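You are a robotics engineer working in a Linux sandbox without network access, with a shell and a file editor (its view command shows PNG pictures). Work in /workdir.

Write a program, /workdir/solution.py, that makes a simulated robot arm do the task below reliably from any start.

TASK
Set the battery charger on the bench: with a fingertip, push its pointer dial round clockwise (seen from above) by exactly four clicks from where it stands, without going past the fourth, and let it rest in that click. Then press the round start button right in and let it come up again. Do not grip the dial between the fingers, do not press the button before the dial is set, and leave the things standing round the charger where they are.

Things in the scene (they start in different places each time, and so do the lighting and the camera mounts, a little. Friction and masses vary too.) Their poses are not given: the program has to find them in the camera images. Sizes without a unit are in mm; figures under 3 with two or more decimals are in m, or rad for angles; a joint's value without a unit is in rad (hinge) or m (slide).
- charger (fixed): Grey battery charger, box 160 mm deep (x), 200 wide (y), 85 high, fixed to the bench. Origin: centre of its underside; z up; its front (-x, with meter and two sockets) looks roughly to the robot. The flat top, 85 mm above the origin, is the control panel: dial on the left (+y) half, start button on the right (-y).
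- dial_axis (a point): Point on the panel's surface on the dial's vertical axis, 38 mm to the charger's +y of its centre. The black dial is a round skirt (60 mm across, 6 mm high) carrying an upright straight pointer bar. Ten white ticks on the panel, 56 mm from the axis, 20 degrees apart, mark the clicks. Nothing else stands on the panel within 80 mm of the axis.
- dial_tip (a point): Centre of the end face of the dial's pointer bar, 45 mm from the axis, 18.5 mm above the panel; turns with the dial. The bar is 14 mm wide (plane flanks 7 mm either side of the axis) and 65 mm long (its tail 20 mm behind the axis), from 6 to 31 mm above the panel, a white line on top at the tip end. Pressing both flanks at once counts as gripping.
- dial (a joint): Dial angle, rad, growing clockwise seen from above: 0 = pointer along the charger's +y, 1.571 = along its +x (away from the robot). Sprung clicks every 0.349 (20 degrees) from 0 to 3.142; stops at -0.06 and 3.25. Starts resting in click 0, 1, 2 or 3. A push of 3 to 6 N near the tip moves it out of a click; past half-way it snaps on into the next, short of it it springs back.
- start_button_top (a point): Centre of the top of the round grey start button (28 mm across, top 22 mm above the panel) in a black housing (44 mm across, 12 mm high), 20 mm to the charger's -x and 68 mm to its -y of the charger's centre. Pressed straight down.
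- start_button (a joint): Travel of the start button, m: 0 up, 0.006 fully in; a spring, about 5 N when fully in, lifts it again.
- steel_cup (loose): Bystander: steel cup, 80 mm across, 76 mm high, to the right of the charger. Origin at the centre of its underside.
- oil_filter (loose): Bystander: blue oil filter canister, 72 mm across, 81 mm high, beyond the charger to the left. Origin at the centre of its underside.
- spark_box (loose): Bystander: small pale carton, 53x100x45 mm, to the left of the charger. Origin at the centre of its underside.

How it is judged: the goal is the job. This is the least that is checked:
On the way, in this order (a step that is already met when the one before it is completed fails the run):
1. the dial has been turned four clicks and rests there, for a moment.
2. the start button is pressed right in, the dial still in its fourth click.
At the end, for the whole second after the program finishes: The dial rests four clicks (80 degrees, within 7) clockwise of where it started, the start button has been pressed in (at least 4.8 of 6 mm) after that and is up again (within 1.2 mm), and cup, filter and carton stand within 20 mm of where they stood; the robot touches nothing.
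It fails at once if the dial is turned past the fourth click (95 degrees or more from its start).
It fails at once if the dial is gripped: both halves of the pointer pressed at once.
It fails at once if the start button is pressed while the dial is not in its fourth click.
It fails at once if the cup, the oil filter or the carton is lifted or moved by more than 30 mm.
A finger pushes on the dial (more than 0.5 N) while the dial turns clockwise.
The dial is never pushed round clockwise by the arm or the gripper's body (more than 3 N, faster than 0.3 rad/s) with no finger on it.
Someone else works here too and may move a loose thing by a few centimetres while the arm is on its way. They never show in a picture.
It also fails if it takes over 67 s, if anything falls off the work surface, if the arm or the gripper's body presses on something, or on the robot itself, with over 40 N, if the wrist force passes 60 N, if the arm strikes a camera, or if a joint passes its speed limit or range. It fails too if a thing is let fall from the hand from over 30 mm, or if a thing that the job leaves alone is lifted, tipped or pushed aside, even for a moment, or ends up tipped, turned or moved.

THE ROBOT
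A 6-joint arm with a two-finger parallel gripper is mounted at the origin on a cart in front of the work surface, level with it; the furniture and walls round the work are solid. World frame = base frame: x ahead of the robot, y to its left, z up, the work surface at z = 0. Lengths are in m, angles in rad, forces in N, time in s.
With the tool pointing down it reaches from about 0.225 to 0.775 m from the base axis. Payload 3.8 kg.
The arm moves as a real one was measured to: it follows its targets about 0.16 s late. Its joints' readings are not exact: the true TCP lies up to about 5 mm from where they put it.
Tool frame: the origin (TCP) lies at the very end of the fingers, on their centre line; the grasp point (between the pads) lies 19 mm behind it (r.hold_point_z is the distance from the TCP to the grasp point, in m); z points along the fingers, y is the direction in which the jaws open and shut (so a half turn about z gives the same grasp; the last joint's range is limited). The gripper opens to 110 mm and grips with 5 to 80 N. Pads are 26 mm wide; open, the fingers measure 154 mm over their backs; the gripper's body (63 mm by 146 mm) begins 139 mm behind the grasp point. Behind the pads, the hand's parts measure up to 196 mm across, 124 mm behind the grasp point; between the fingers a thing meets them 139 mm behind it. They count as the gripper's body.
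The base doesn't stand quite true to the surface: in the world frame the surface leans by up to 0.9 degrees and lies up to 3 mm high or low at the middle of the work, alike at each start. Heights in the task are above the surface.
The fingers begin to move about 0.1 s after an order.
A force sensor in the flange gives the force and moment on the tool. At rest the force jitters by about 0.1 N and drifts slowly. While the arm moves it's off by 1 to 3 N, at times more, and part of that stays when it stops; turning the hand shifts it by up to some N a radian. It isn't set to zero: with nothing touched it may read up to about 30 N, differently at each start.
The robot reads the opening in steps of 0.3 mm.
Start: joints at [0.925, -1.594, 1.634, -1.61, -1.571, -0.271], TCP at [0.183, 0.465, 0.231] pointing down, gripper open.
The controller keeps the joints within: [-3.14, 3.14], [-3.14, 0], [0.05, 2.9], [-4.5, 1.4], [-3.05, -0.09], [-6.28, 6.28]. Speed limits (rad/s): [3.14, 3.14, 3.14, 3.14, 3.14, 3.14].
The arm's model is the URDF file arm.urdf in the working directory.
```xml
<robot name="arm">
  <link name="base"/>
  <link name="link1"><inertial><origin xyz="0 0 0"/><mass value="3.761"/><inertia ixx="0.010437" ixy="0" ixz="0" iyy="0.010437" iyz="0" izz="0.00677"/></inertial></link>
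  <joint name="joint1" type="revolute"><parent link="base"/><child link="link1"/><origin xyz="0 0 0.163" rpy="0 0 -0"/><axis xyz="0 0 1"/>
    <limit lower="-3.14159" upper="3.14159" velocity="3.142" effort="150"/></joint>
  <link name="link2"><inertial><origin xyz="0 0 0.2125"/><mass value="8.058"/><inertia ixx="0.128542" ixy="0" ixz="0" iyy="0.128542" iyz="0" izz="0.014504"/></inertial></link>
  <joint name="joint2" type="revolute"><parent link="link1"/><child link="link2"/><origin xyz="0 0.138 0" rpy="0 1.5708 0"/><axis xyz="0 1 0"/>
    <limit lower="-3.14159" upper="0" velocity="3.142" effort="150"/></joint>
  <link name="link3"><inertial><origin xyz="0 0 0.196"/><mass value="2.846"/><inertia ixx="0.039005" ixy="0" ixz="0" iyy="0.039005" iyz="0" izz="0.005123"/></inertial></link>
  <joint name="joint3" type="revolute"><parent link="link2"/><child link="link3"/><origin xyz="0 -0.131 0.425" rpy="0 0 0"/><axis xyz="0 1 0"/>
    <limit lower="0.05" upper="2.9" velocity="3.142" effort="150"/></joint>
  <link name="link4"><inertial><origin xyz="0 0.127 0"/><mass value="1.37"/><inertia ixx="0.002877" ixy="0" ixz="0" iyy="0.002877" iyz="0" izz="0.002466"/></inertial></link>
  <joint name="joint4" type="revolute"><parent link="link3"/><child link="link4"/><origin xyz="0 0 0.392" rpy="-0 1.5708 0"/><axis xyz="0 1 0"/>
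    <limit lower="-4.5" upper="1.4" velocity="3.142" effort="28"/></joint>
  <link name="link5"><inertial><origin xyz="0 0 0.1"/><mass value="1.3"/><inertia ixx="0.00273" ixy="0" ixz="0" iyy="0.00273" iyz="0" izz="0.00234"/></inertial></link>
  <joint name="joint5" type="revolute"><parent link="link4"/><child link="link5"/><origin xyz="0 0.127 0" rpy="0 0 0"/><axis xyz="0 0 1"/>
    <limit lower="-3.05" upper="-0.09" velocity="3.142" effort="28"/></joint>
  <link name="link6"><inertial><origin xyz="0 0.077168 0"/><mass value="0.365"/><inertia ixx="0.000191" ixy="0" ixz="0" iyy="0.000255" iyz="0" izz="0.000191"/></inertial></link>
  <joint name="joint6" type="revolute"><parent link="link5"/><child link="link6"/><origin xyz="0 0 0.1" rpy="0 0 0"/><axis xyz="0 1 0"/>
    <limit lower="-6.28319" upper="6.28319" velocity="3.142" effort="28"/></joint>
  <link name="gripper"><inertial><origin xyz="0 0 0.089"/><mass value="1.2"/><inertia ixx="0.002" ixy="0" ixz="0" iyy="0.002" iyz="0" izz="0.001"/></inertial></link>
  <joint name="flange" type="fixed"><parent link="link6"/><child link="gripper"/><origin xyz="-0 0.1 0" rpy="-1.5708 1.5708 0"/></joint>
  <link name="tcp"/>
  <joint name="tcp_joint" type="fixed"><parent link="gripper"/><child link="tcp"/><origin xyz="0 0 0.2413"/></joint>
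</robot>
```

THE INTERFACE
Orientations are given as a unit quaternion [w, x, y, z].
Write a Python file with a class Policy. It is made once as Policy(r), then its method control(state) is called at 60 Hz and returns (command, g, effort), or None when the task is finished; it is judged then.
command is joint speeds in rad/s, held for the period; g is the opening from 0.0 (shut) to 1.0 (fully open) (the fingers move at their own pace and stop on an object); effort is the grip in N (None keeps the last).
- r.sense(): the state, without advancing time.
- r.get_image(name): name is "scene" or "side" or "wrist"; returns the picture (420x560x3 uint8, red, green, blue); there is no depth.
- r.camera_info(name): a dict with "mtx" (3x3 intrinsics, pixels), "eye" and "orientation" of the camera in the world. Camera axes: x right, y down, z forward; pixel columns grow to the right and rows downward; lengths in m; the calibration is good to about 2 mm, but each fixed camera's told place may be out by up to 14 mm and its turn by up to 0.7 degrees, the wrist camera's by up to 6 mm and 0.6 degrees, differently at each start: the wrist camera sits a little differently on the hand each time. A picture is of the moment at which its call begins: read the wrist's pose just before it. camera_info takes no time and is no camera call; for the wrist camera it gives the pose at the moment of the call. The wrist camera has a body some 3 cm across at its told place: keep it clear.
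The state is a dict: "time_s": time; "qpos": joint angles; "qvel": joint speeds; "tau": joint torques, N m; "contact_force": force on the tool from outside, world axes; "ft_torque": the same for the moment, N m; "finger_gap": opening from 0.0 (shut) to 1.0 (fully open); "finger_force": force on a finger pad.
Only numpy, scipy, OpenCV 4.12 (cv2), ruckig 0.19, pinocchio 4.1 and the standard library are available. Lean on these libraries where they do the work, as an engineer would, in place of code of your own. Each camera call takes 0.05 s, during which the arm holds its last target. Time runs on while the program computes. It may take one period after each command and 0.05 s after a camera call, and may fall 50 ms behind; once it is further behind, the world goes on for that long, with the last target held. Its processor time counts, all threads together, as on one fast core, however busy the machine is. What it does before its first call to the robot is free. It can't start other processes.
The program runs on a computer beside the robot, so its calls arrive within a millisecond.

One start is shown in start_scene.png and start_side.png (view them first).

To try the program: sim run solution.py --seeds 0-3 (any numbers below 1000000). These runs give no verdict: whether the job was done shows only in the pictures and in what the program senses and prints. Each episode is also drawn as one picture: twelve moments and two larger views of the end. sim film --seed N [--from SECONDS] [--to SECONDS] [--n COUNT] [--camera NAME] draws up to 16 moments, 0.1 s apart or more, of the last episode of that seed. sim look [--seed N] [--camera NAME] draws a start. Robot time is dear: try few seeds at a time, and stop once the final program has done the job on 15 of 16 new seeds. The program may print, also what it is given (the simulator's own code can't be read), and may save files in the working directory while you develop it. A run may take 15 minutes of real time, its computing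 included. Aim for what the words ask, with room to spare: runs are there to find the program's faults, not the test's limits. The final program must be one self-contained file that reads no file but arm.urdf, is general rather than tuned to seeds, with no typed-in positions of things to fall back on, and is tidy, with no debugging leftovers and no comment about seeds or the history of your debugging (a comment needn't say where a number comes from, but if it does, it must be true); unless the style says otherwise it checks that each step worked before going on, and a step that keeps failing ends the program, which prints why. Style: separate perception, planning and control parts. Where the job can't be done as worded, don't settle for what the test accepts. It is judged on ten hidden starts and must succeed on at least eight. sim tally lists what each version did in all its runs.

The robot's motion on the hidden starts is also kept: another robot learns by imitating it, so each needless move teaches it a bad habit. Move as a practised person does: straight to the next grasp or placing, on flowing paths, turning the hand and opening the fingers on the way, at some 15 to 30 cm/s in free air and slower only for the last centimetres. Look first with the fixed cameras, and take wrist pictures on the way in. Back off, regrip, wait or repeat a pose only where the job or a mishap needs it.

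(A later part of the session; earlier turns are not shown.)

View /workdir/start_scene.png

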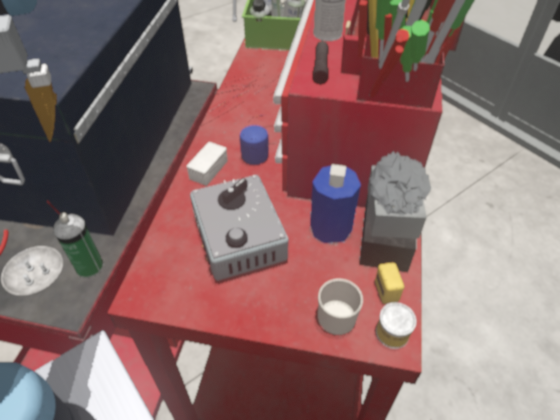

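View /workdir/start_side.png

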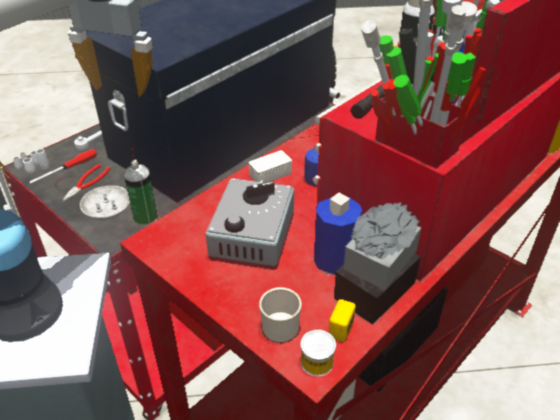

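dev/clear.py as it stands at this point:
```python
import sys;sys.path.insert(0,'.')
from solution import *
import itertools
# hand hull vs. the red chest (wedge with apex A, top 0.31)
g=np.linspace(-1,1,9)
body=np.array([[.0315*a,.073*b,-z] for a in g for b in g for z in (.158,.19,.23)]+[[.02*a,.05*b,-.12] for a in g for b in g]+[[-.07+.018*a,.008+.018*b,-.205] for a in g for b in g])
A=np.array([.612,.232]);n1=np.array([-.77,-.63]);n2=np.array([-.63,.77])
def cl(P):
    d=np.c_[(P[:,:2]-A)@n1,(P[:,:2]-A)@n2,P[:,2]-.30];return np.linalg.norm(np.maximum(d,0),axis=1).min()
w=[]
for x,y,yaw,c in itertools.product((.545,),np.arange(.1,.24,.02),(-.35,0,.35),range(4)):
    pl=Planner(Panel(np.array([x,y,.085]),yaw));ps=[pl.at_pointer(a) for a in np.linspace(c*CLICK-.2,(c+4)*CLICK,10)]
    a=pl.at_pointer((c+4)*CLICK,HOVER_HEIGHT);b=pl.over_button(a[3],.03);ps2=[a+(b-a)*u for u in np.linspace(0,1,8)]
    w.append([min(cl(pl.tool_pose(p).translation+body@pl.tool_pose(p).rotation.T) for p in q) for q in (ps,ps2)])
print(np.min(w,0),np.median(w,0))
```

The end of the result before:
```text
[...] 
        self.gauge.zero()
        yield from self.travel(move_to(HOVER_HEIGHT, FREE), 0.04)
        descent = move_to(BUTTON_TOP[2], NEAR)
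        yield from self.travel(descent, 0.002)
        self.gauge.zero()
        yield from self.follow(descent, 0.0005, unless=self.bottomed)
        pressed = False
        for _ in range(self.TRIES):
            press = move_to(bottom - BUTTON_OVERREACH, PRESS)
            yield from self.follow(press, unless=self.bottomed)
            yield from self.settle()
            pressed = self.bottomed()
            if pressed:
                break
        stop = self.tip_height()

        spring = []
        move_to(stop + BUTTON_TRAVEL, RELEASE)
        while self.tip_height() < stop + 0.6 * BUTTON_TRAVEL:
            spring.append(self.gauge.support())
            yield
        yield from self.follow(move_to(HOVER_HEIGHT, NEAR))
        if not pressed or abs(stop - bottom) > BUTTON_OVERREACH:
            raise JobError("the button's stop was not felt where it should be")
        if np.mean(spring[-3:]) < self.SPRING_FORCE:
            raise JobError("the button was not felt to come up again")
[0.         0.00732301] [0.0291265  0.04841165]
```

```bash
cd /workdir; python3 - <<'E'
s=open('dev/clear.py').read()
s=s.replace("A=np.array([.612,.232])","A=np.array([.633,.222])").replace("return np.linalg.norm(np.maximum(d,0),axis=1).min()","return min(np.linalg.norm(np.maximum(d,0),axis=1).min(),np.linalg.norm(np.maximum(d-[-.012,.03,-.012],0),axis=1).min())")
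s=s.replace("(.545,),np.arange(.1,.24,.02)","(.54,),np.arange(.1,.24,.02)").replace("print(np.min","print(np.array(w).reshape(7,-1).min(1).round(3));print(np.min")
exec(s)
E
sim run solution.py --seeds 100-107
```

```text
[0.055 0.047 0.038 0.032 0.026 0.02  0.016]
[0.01648861 0.02265011] [0.04703671 0.06564773]
seed 100: ran (9.68 s)
  peaks (forces smoothed over 0.04 s; joint_speed as a share of its limit): {'wrist_N': 20.68, 'joint_speed': 0.36}
  printed:
    Done: dial turned from click 1 to 5, start button pressed.
seed 101: ran (9.72 s)
  peaks (forces smoothed over 0.04 s; joint_speed as a share of its limit): {'wrist_N': 19.27, 'joint_speed': 0.36}
  printed:
    Done: dial turned from click 1 to 5, start button pressed.
seed 102: ran (10.02 s)
  peaks (forces smoothed over 0.04 s; joint_speed as a share of its limit): {'wrist_N': 18.7, 'joint_speed': 0.37}
  printed:
    Done: dial turned from click 2 to 6, start button pressed.
seed 103: ran (9.58 s)
  peaks (forces smoothed over 0.04 s; joint_speed as a share of its limit): {'wrist_N': 20.15, 'joint_speed': 0.38}
  printed:
    Done: dial turned from click 3 to 7, start button pressed.
seed 104: ran (9.75 s)
  peaks (forces smoothed over 0.04 s; joint_speed as a share of its limit): {'wrist_N': 19.6, 'joint_speed': 0.35}
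  printed:
    Done: dial turned from click 1 to 5, start button pressed.
seed 105: ran (9.85 s)
  peaks (forces smoothed over 0.04 s; joint_speed as a share of its limit): {'wrist_N': 19.68, 'joint_speed': 0.37}
  printed:
    Done: dial turned from click 2 to 6, start button pressed.
seed 106: ran (9.73 s)
  peaks (forces smoothed over 0.04 s; joint_speed as a share of its limit): {'wrist_N': 17.95, 'joint_speed': 0.38}
  printed:
    Done: dial turned from click 2 to 6, start button pressed.
seed 107: ran (10.05 s)
  peaks (forces smoothed over 0.04 s; joint_speed as a share of its limit): {'wrist_N': 18.84, 'joint_speed': 0.38}
  printed:
    Done: dial turned from click 3 to 7, start button pressed.
seed 100 drawn, picture: /workdir/pics/film_31_100.png
seed 101 drawn, picture: /workdir/pics/film_31_101.png
seed 102 drawn, picture: /workdir/pics/film_31_102.png
seed 103 drawn, picture: /workdir/pics/film_31_103.png
seed 104 drawn, picture: /workdir/pics/film_31_104.png
seed 105 drawn, picture: /workdir/pics/film_31_105.png
seed 106 drawn, picture: /workdir/pics/film_31_106.png
seed 107 drawn, picture: /workdir/pics/film_31_107.png
8 run
```

```bash
cd /workdir; sim run solution.py --seeds 108-115 | grep -v drawn; python3 - <<'E'
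import cv2,glob,numpy as np
for k,rg in enumerate((range(100,108),range(108,116))):
    t=[]
    for s in rg:
        im=cv2.imread(glob.glob(f'pics/film_*_{s}.png')[-1])
        a=cv2.resize(im[85:200,85:215],(340,300),interpolation=cv2.INTER_CUBIC)
        b=cv2.resize(im[535:650,985:1115],(340,300),interpolation=cv2.INTER_CUBIC)
        c=cv2.resize(im[830:1000,770:962],(340,300),interpolation=cv2.INTER_CUBIC)
        r=np.hstack([a,b,c]);cv2.putText(r,str(s),(5,25),0,.9,(0,255,255),2);t.append(r)
    cv2.imwrite(f'pics/final{k}.png',np.vstack([np.hstack(t[i:i+2]) for i in range(0,8,2)]))
E
```

View /workdir/pics/final0.png

View /workdir/pics/final1.png

```text
seed 108: ran (9.6 s)
  peaks (forces smoothed over 0.04 s; joint_speed as a share of its limit): {'wrist_N': 18.12, 'joint_speed': 0.35}
  printed:
    Done: dial turned from click 1 to 5, start button pressed.
seed 109: ran (9.72 s)
  peaks (forces smoothed over 0.04 s; joint_speed as a share of its limit): {'wrist_N': 19.46, 'joint_speed': 0.37}
  printed:
    Done: dial turned from click 2 to 6, start button pressed.
seed 110: ran (10.55 s)
  peaks (forces smoothed over 0.04 s; joint_speed as a share of its limit): {'wrist_N': 20.53, 'joint_speed': 0.39}
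  printed:
    Done: dial turned from click 3 to 7, start button pressed.
seed 111: ran (10.25 s)
  peaks (forces smoothed over 0.04 s; joint_speed as a share of its limit): {'wrist_N': 20.08, 'joint_speed': 0.39}
  printed:
    Done: dial turned from click 3 to 7, start button pressed.
seed 112: ran (9.88 s)
  peaks (forces smoothed over 0.04 s; joint_speed as a share of its limit): {'wrist_N': 19.7, 'joint_speed': 0.36}
  printed:
    Done: dial turned from click 1 to 5, start button pressed.
seed 113: ran (9.7 s)
  peaks (forces smoothed over 0.04 s; joint_speed as a share of its limit): {'wrist_N': 19.76, 'joint_speed': 0.37}
  printed:
    Done: dial turned from click 2 to 6, start button pressed.
seed 114: ran (9.95 s)
  peaks (forces smoothed over 0.04 s; joint_speed as a share of its limit): {'wrist_N': 18.95, 'joint_speed': 0.37}
  printed:
    Done: dial turned from click 2 to 6, start button pressed.
seed 115: ran (9.83 s)
  peaks (forces smoothed over 0.04 s; joint_speed as a share of its limit): {'wrist_N': 19.69, 'joint_speed': 0.37}
  printed:
    Done: dial turned from click 0 to 4, start button pressed.
8 run
```

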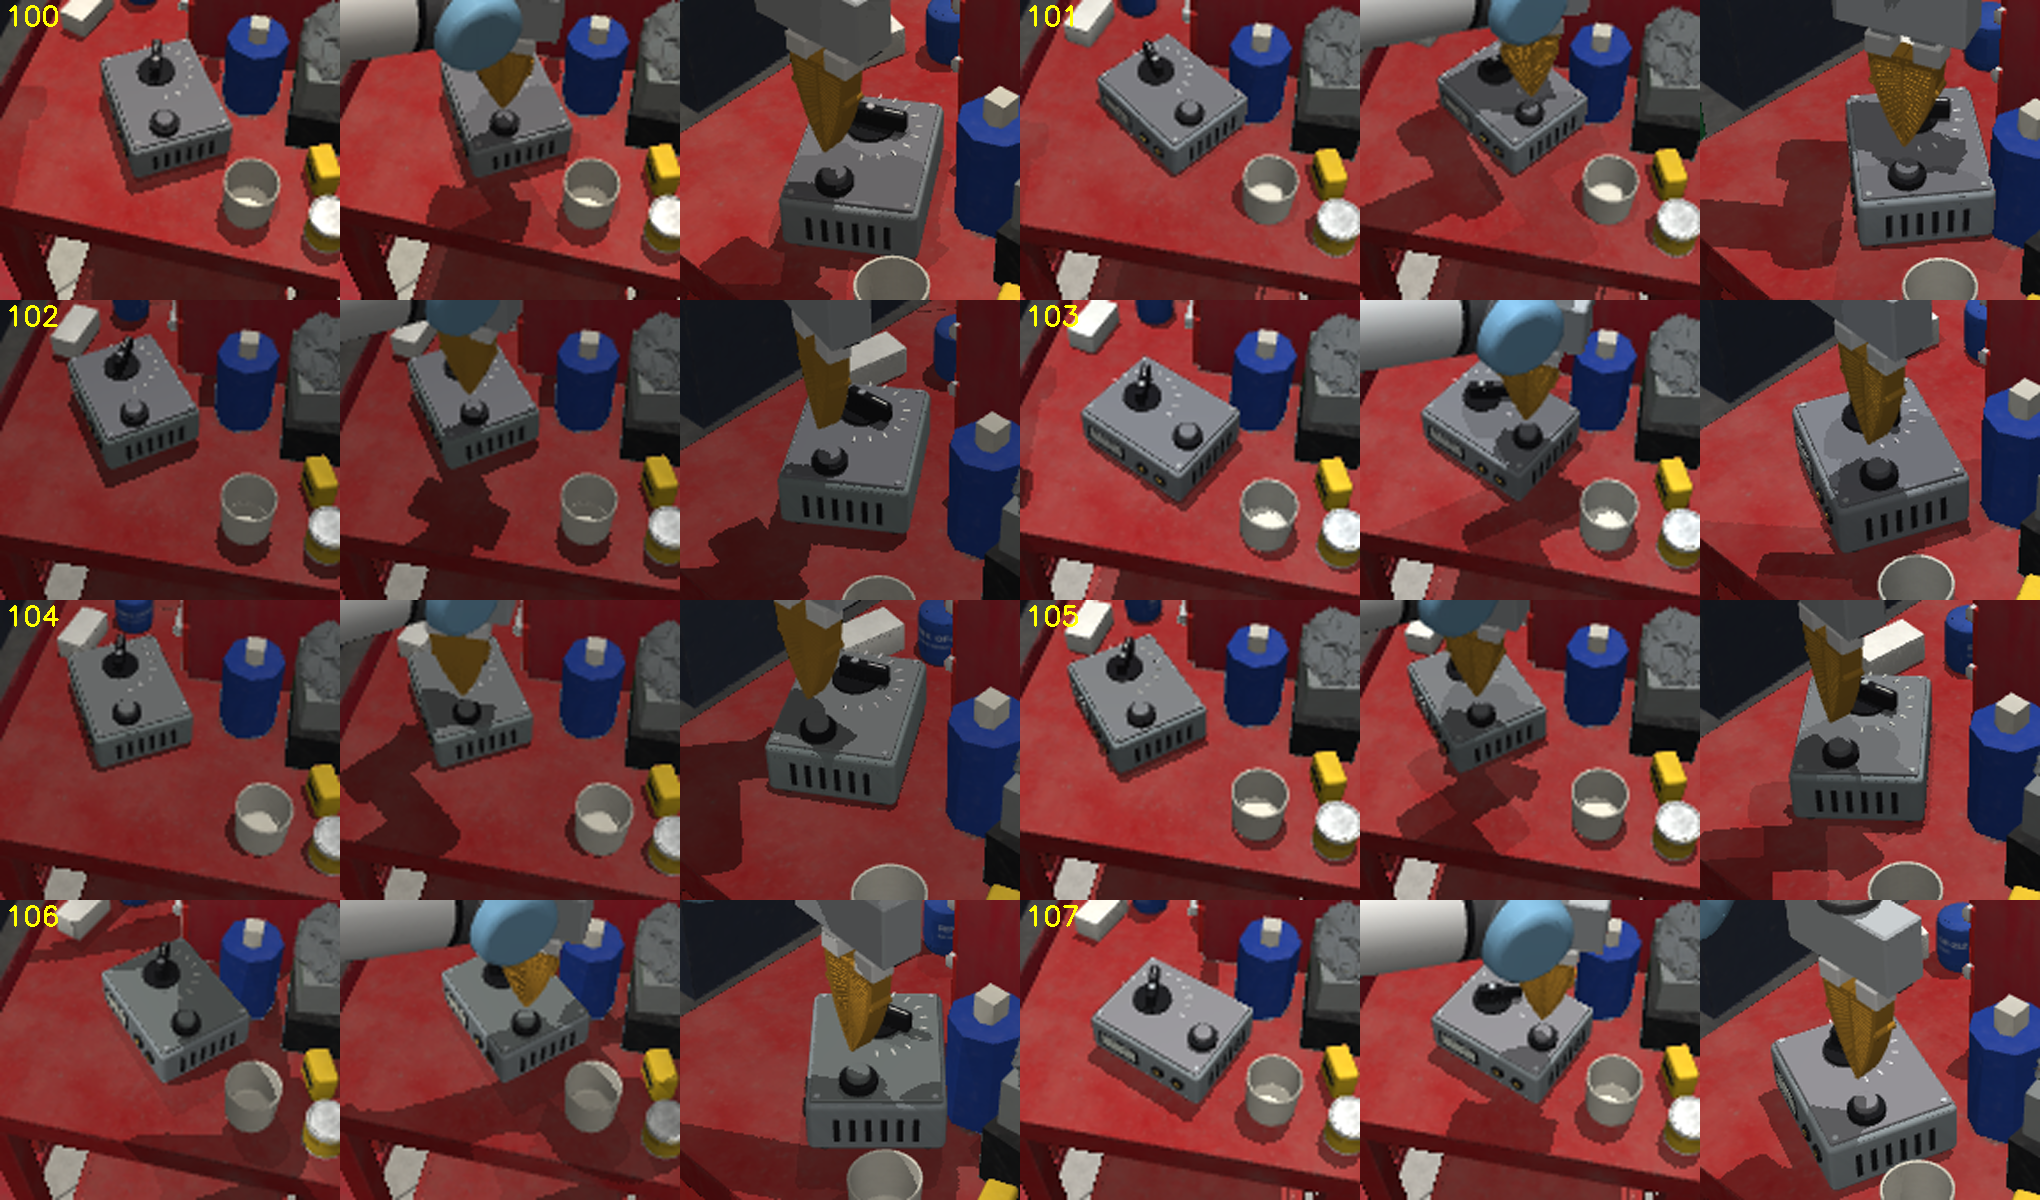

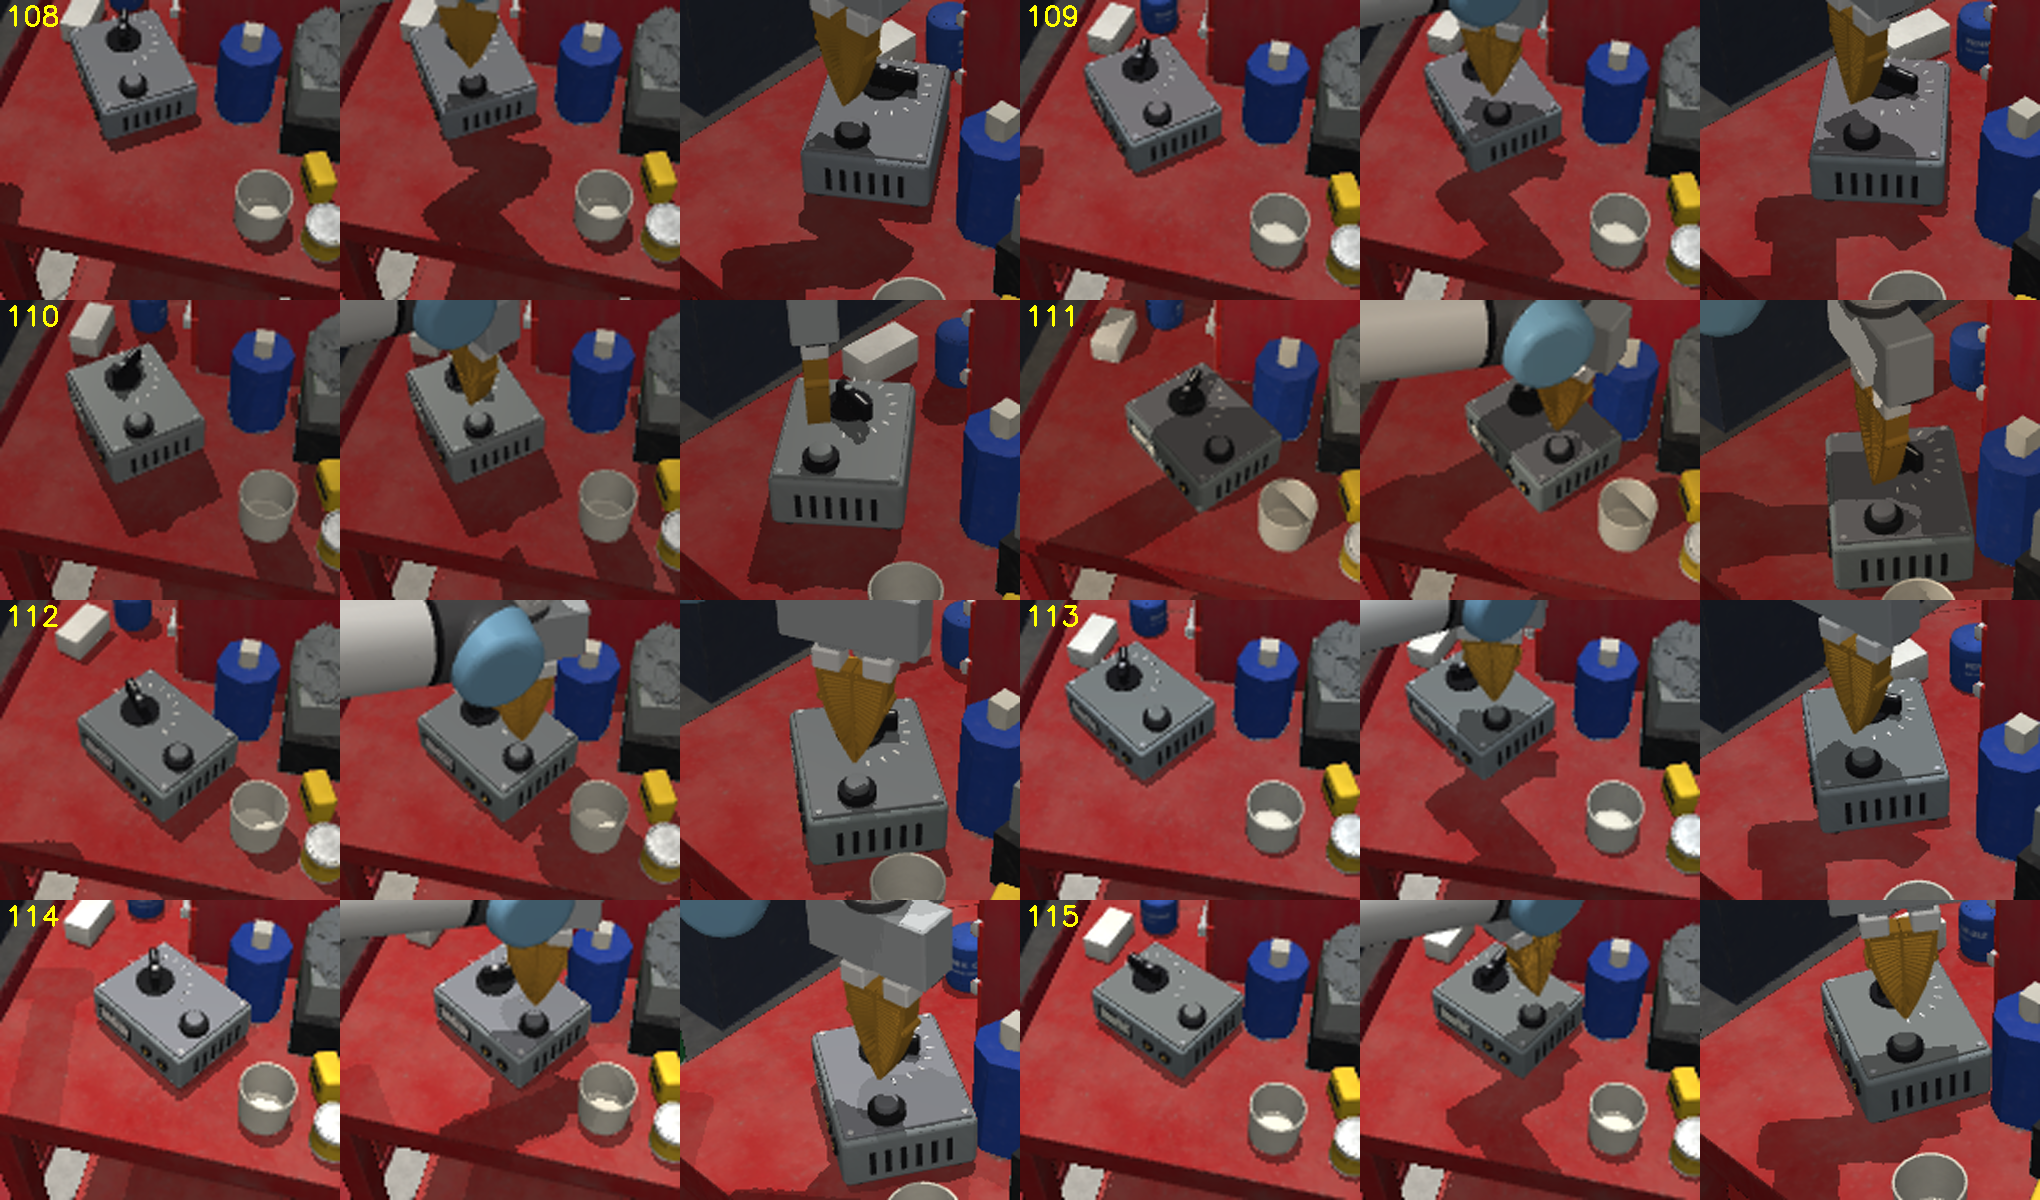

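```bash
cd /workdir; sim tally solution.py | tail -8; sim film --seed 110 --from 2.2 --to 6.7 --n 16 --camera wrist; cp $(ls -t pics/part_*_110.png | head -1) pics/w.png; grep -n -i "seed\|assert\|pickle" solution.py; sed -n 1,55p solution.py
```

View /workdir/pics/w.png

```text
version 2, dev/explore.py: 1 runs, on seeds 2; peak wrist force 1 N, highest fall 0 mm, largest shift of a thing to be left alone 0 mm
version 3, dev/run.py: 1 runs, on seeds 2; peak wrist force 21 N, highest fall 0 mm, largest shift of a thing to be left alone 0 mm
version 4, dev/run.py: 1 runs, on seeds 2; peak wrist force 14 N, highest fall 0 mm, largest shift of a thing to be left alone 0 mm
version 5, dev/run.py: 4 runs, on seeds 0,3-5; peak wrist force 21 N, highest fall 0 mm, largest shift of a thing to be left alone 0 mm
version 6, dev/run.py: 6 runs, on seeds 0-1,6-9; peak wrist force 19 N, highest fall 0 mm, largest shift of a thing to be left alone 0 mm
version 7, dev/fault1.py: 1 runs, on seeds 10; peak wrist force 19 N, highest fall 0 mm, largest shift of a thing to be left alone 0 mm
version 8, dev/fault2.py: 1 runs, on seeds 11; peak wrist force 19 N, highest fall 0 mm, largest shift of a thing to be left alone 0 mm
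version 9, solution.py as it stands: 16 runs, on seeds 100-115; peak wrist force 21 N, highest fall 0 mm, largest shift of a thing to be left alone 0 mm
picture: /workdir/pics/part_2_110.png
"""Set the battery charger: push its dial four clicks clockwise, then press the start button.

The shut fingers are used as one fingertip. The fixed cameras find the charger, wrist pictures
taken on the way in place it relative to the fingertips, and the hand turns with the dial so that
the same flat side of the fingertip stays on the pointer's flank.

Parts: perception (pictures to poses), planning (poses to paths), control (paths to joint speeds),
and Policy, which runs the job and checks each step.
"""
from collections import deque
from dataclasses import dataclass

import cv2
import numpy as np
import pinocchio as pin
import ruckig
from scipy.optimize import least_squares
from scipy.spatial.transform import Rotation

cv2.setNumThreads(1)

DT = 1 / 60
UP = np.array([0.0, 0.0, 1.0])

# The charger, in the panel frame: the charger's axes, origin at the centre of its top.
PANEL_HEIGHT = 0.085
PANEL_HALF_SIZE = np.array([0.080, 0.100])
DIAL_AXIS = np.array([0.0, 0.038, 0.0])
SKIRT_RADIUS = 0.030
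BAR_HALF_WIDTH = 0.007
BAR_TOP = 0.031
TICK_RADIUS = 0.056
CLICK = np.radians(20)
CLICKS_TO_TURN = 4
LAST_START_CLICK = 3
BUTTON_TOP = np.array([-0.020, -0.068, 0.022])
BUTTON_TRAVEL = 0.006
HOUSING_RADIUS = 0.022
# The four corner screws, as measured in wrist pictures.
SCREWS = np.array([[x, y, 0.001] for x in (-0.066, 0.066) for y in (-0.088, 0.088)])

# The gripper.
FULL_OPENING = 0.110
PAD_HALF_WIDTH = 0.013
SEEN_TIP_INSET = 0.0025         # the fingertips' outline in the wrist picture lies this far behind the TCP
# The pushing edge of the shut, wedge-shaped fingers in the tool frame: its tip and its direction.
EDGE_TIP = np.array([-PAD_HALF_WIDTH, 0.001, 0.0])
EDGE_DIRECTION = np.array([0.0, 0.5, -1.0])


class JobError(Exception):
    """A step has failed for good; the message says why."""


def along_pointer(angle):
```

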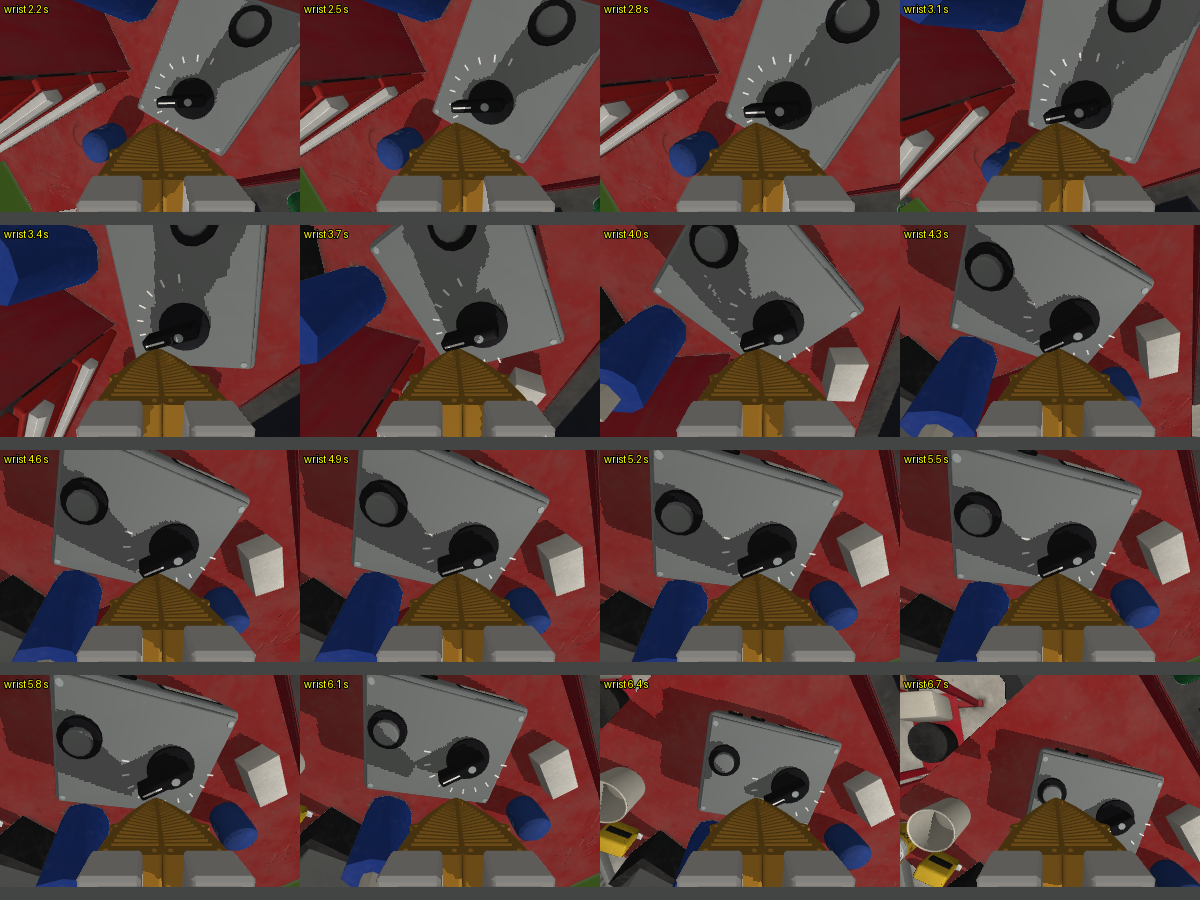

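```bash
cd /workdir; sed -i "s/the same flat side of the fingertip stays/the same edge of the fingertip stays/" solution.py dev/p1.py; python3 -c "import solution; print('ok')"; rm -rf __pycache__
```

```text
ok
```

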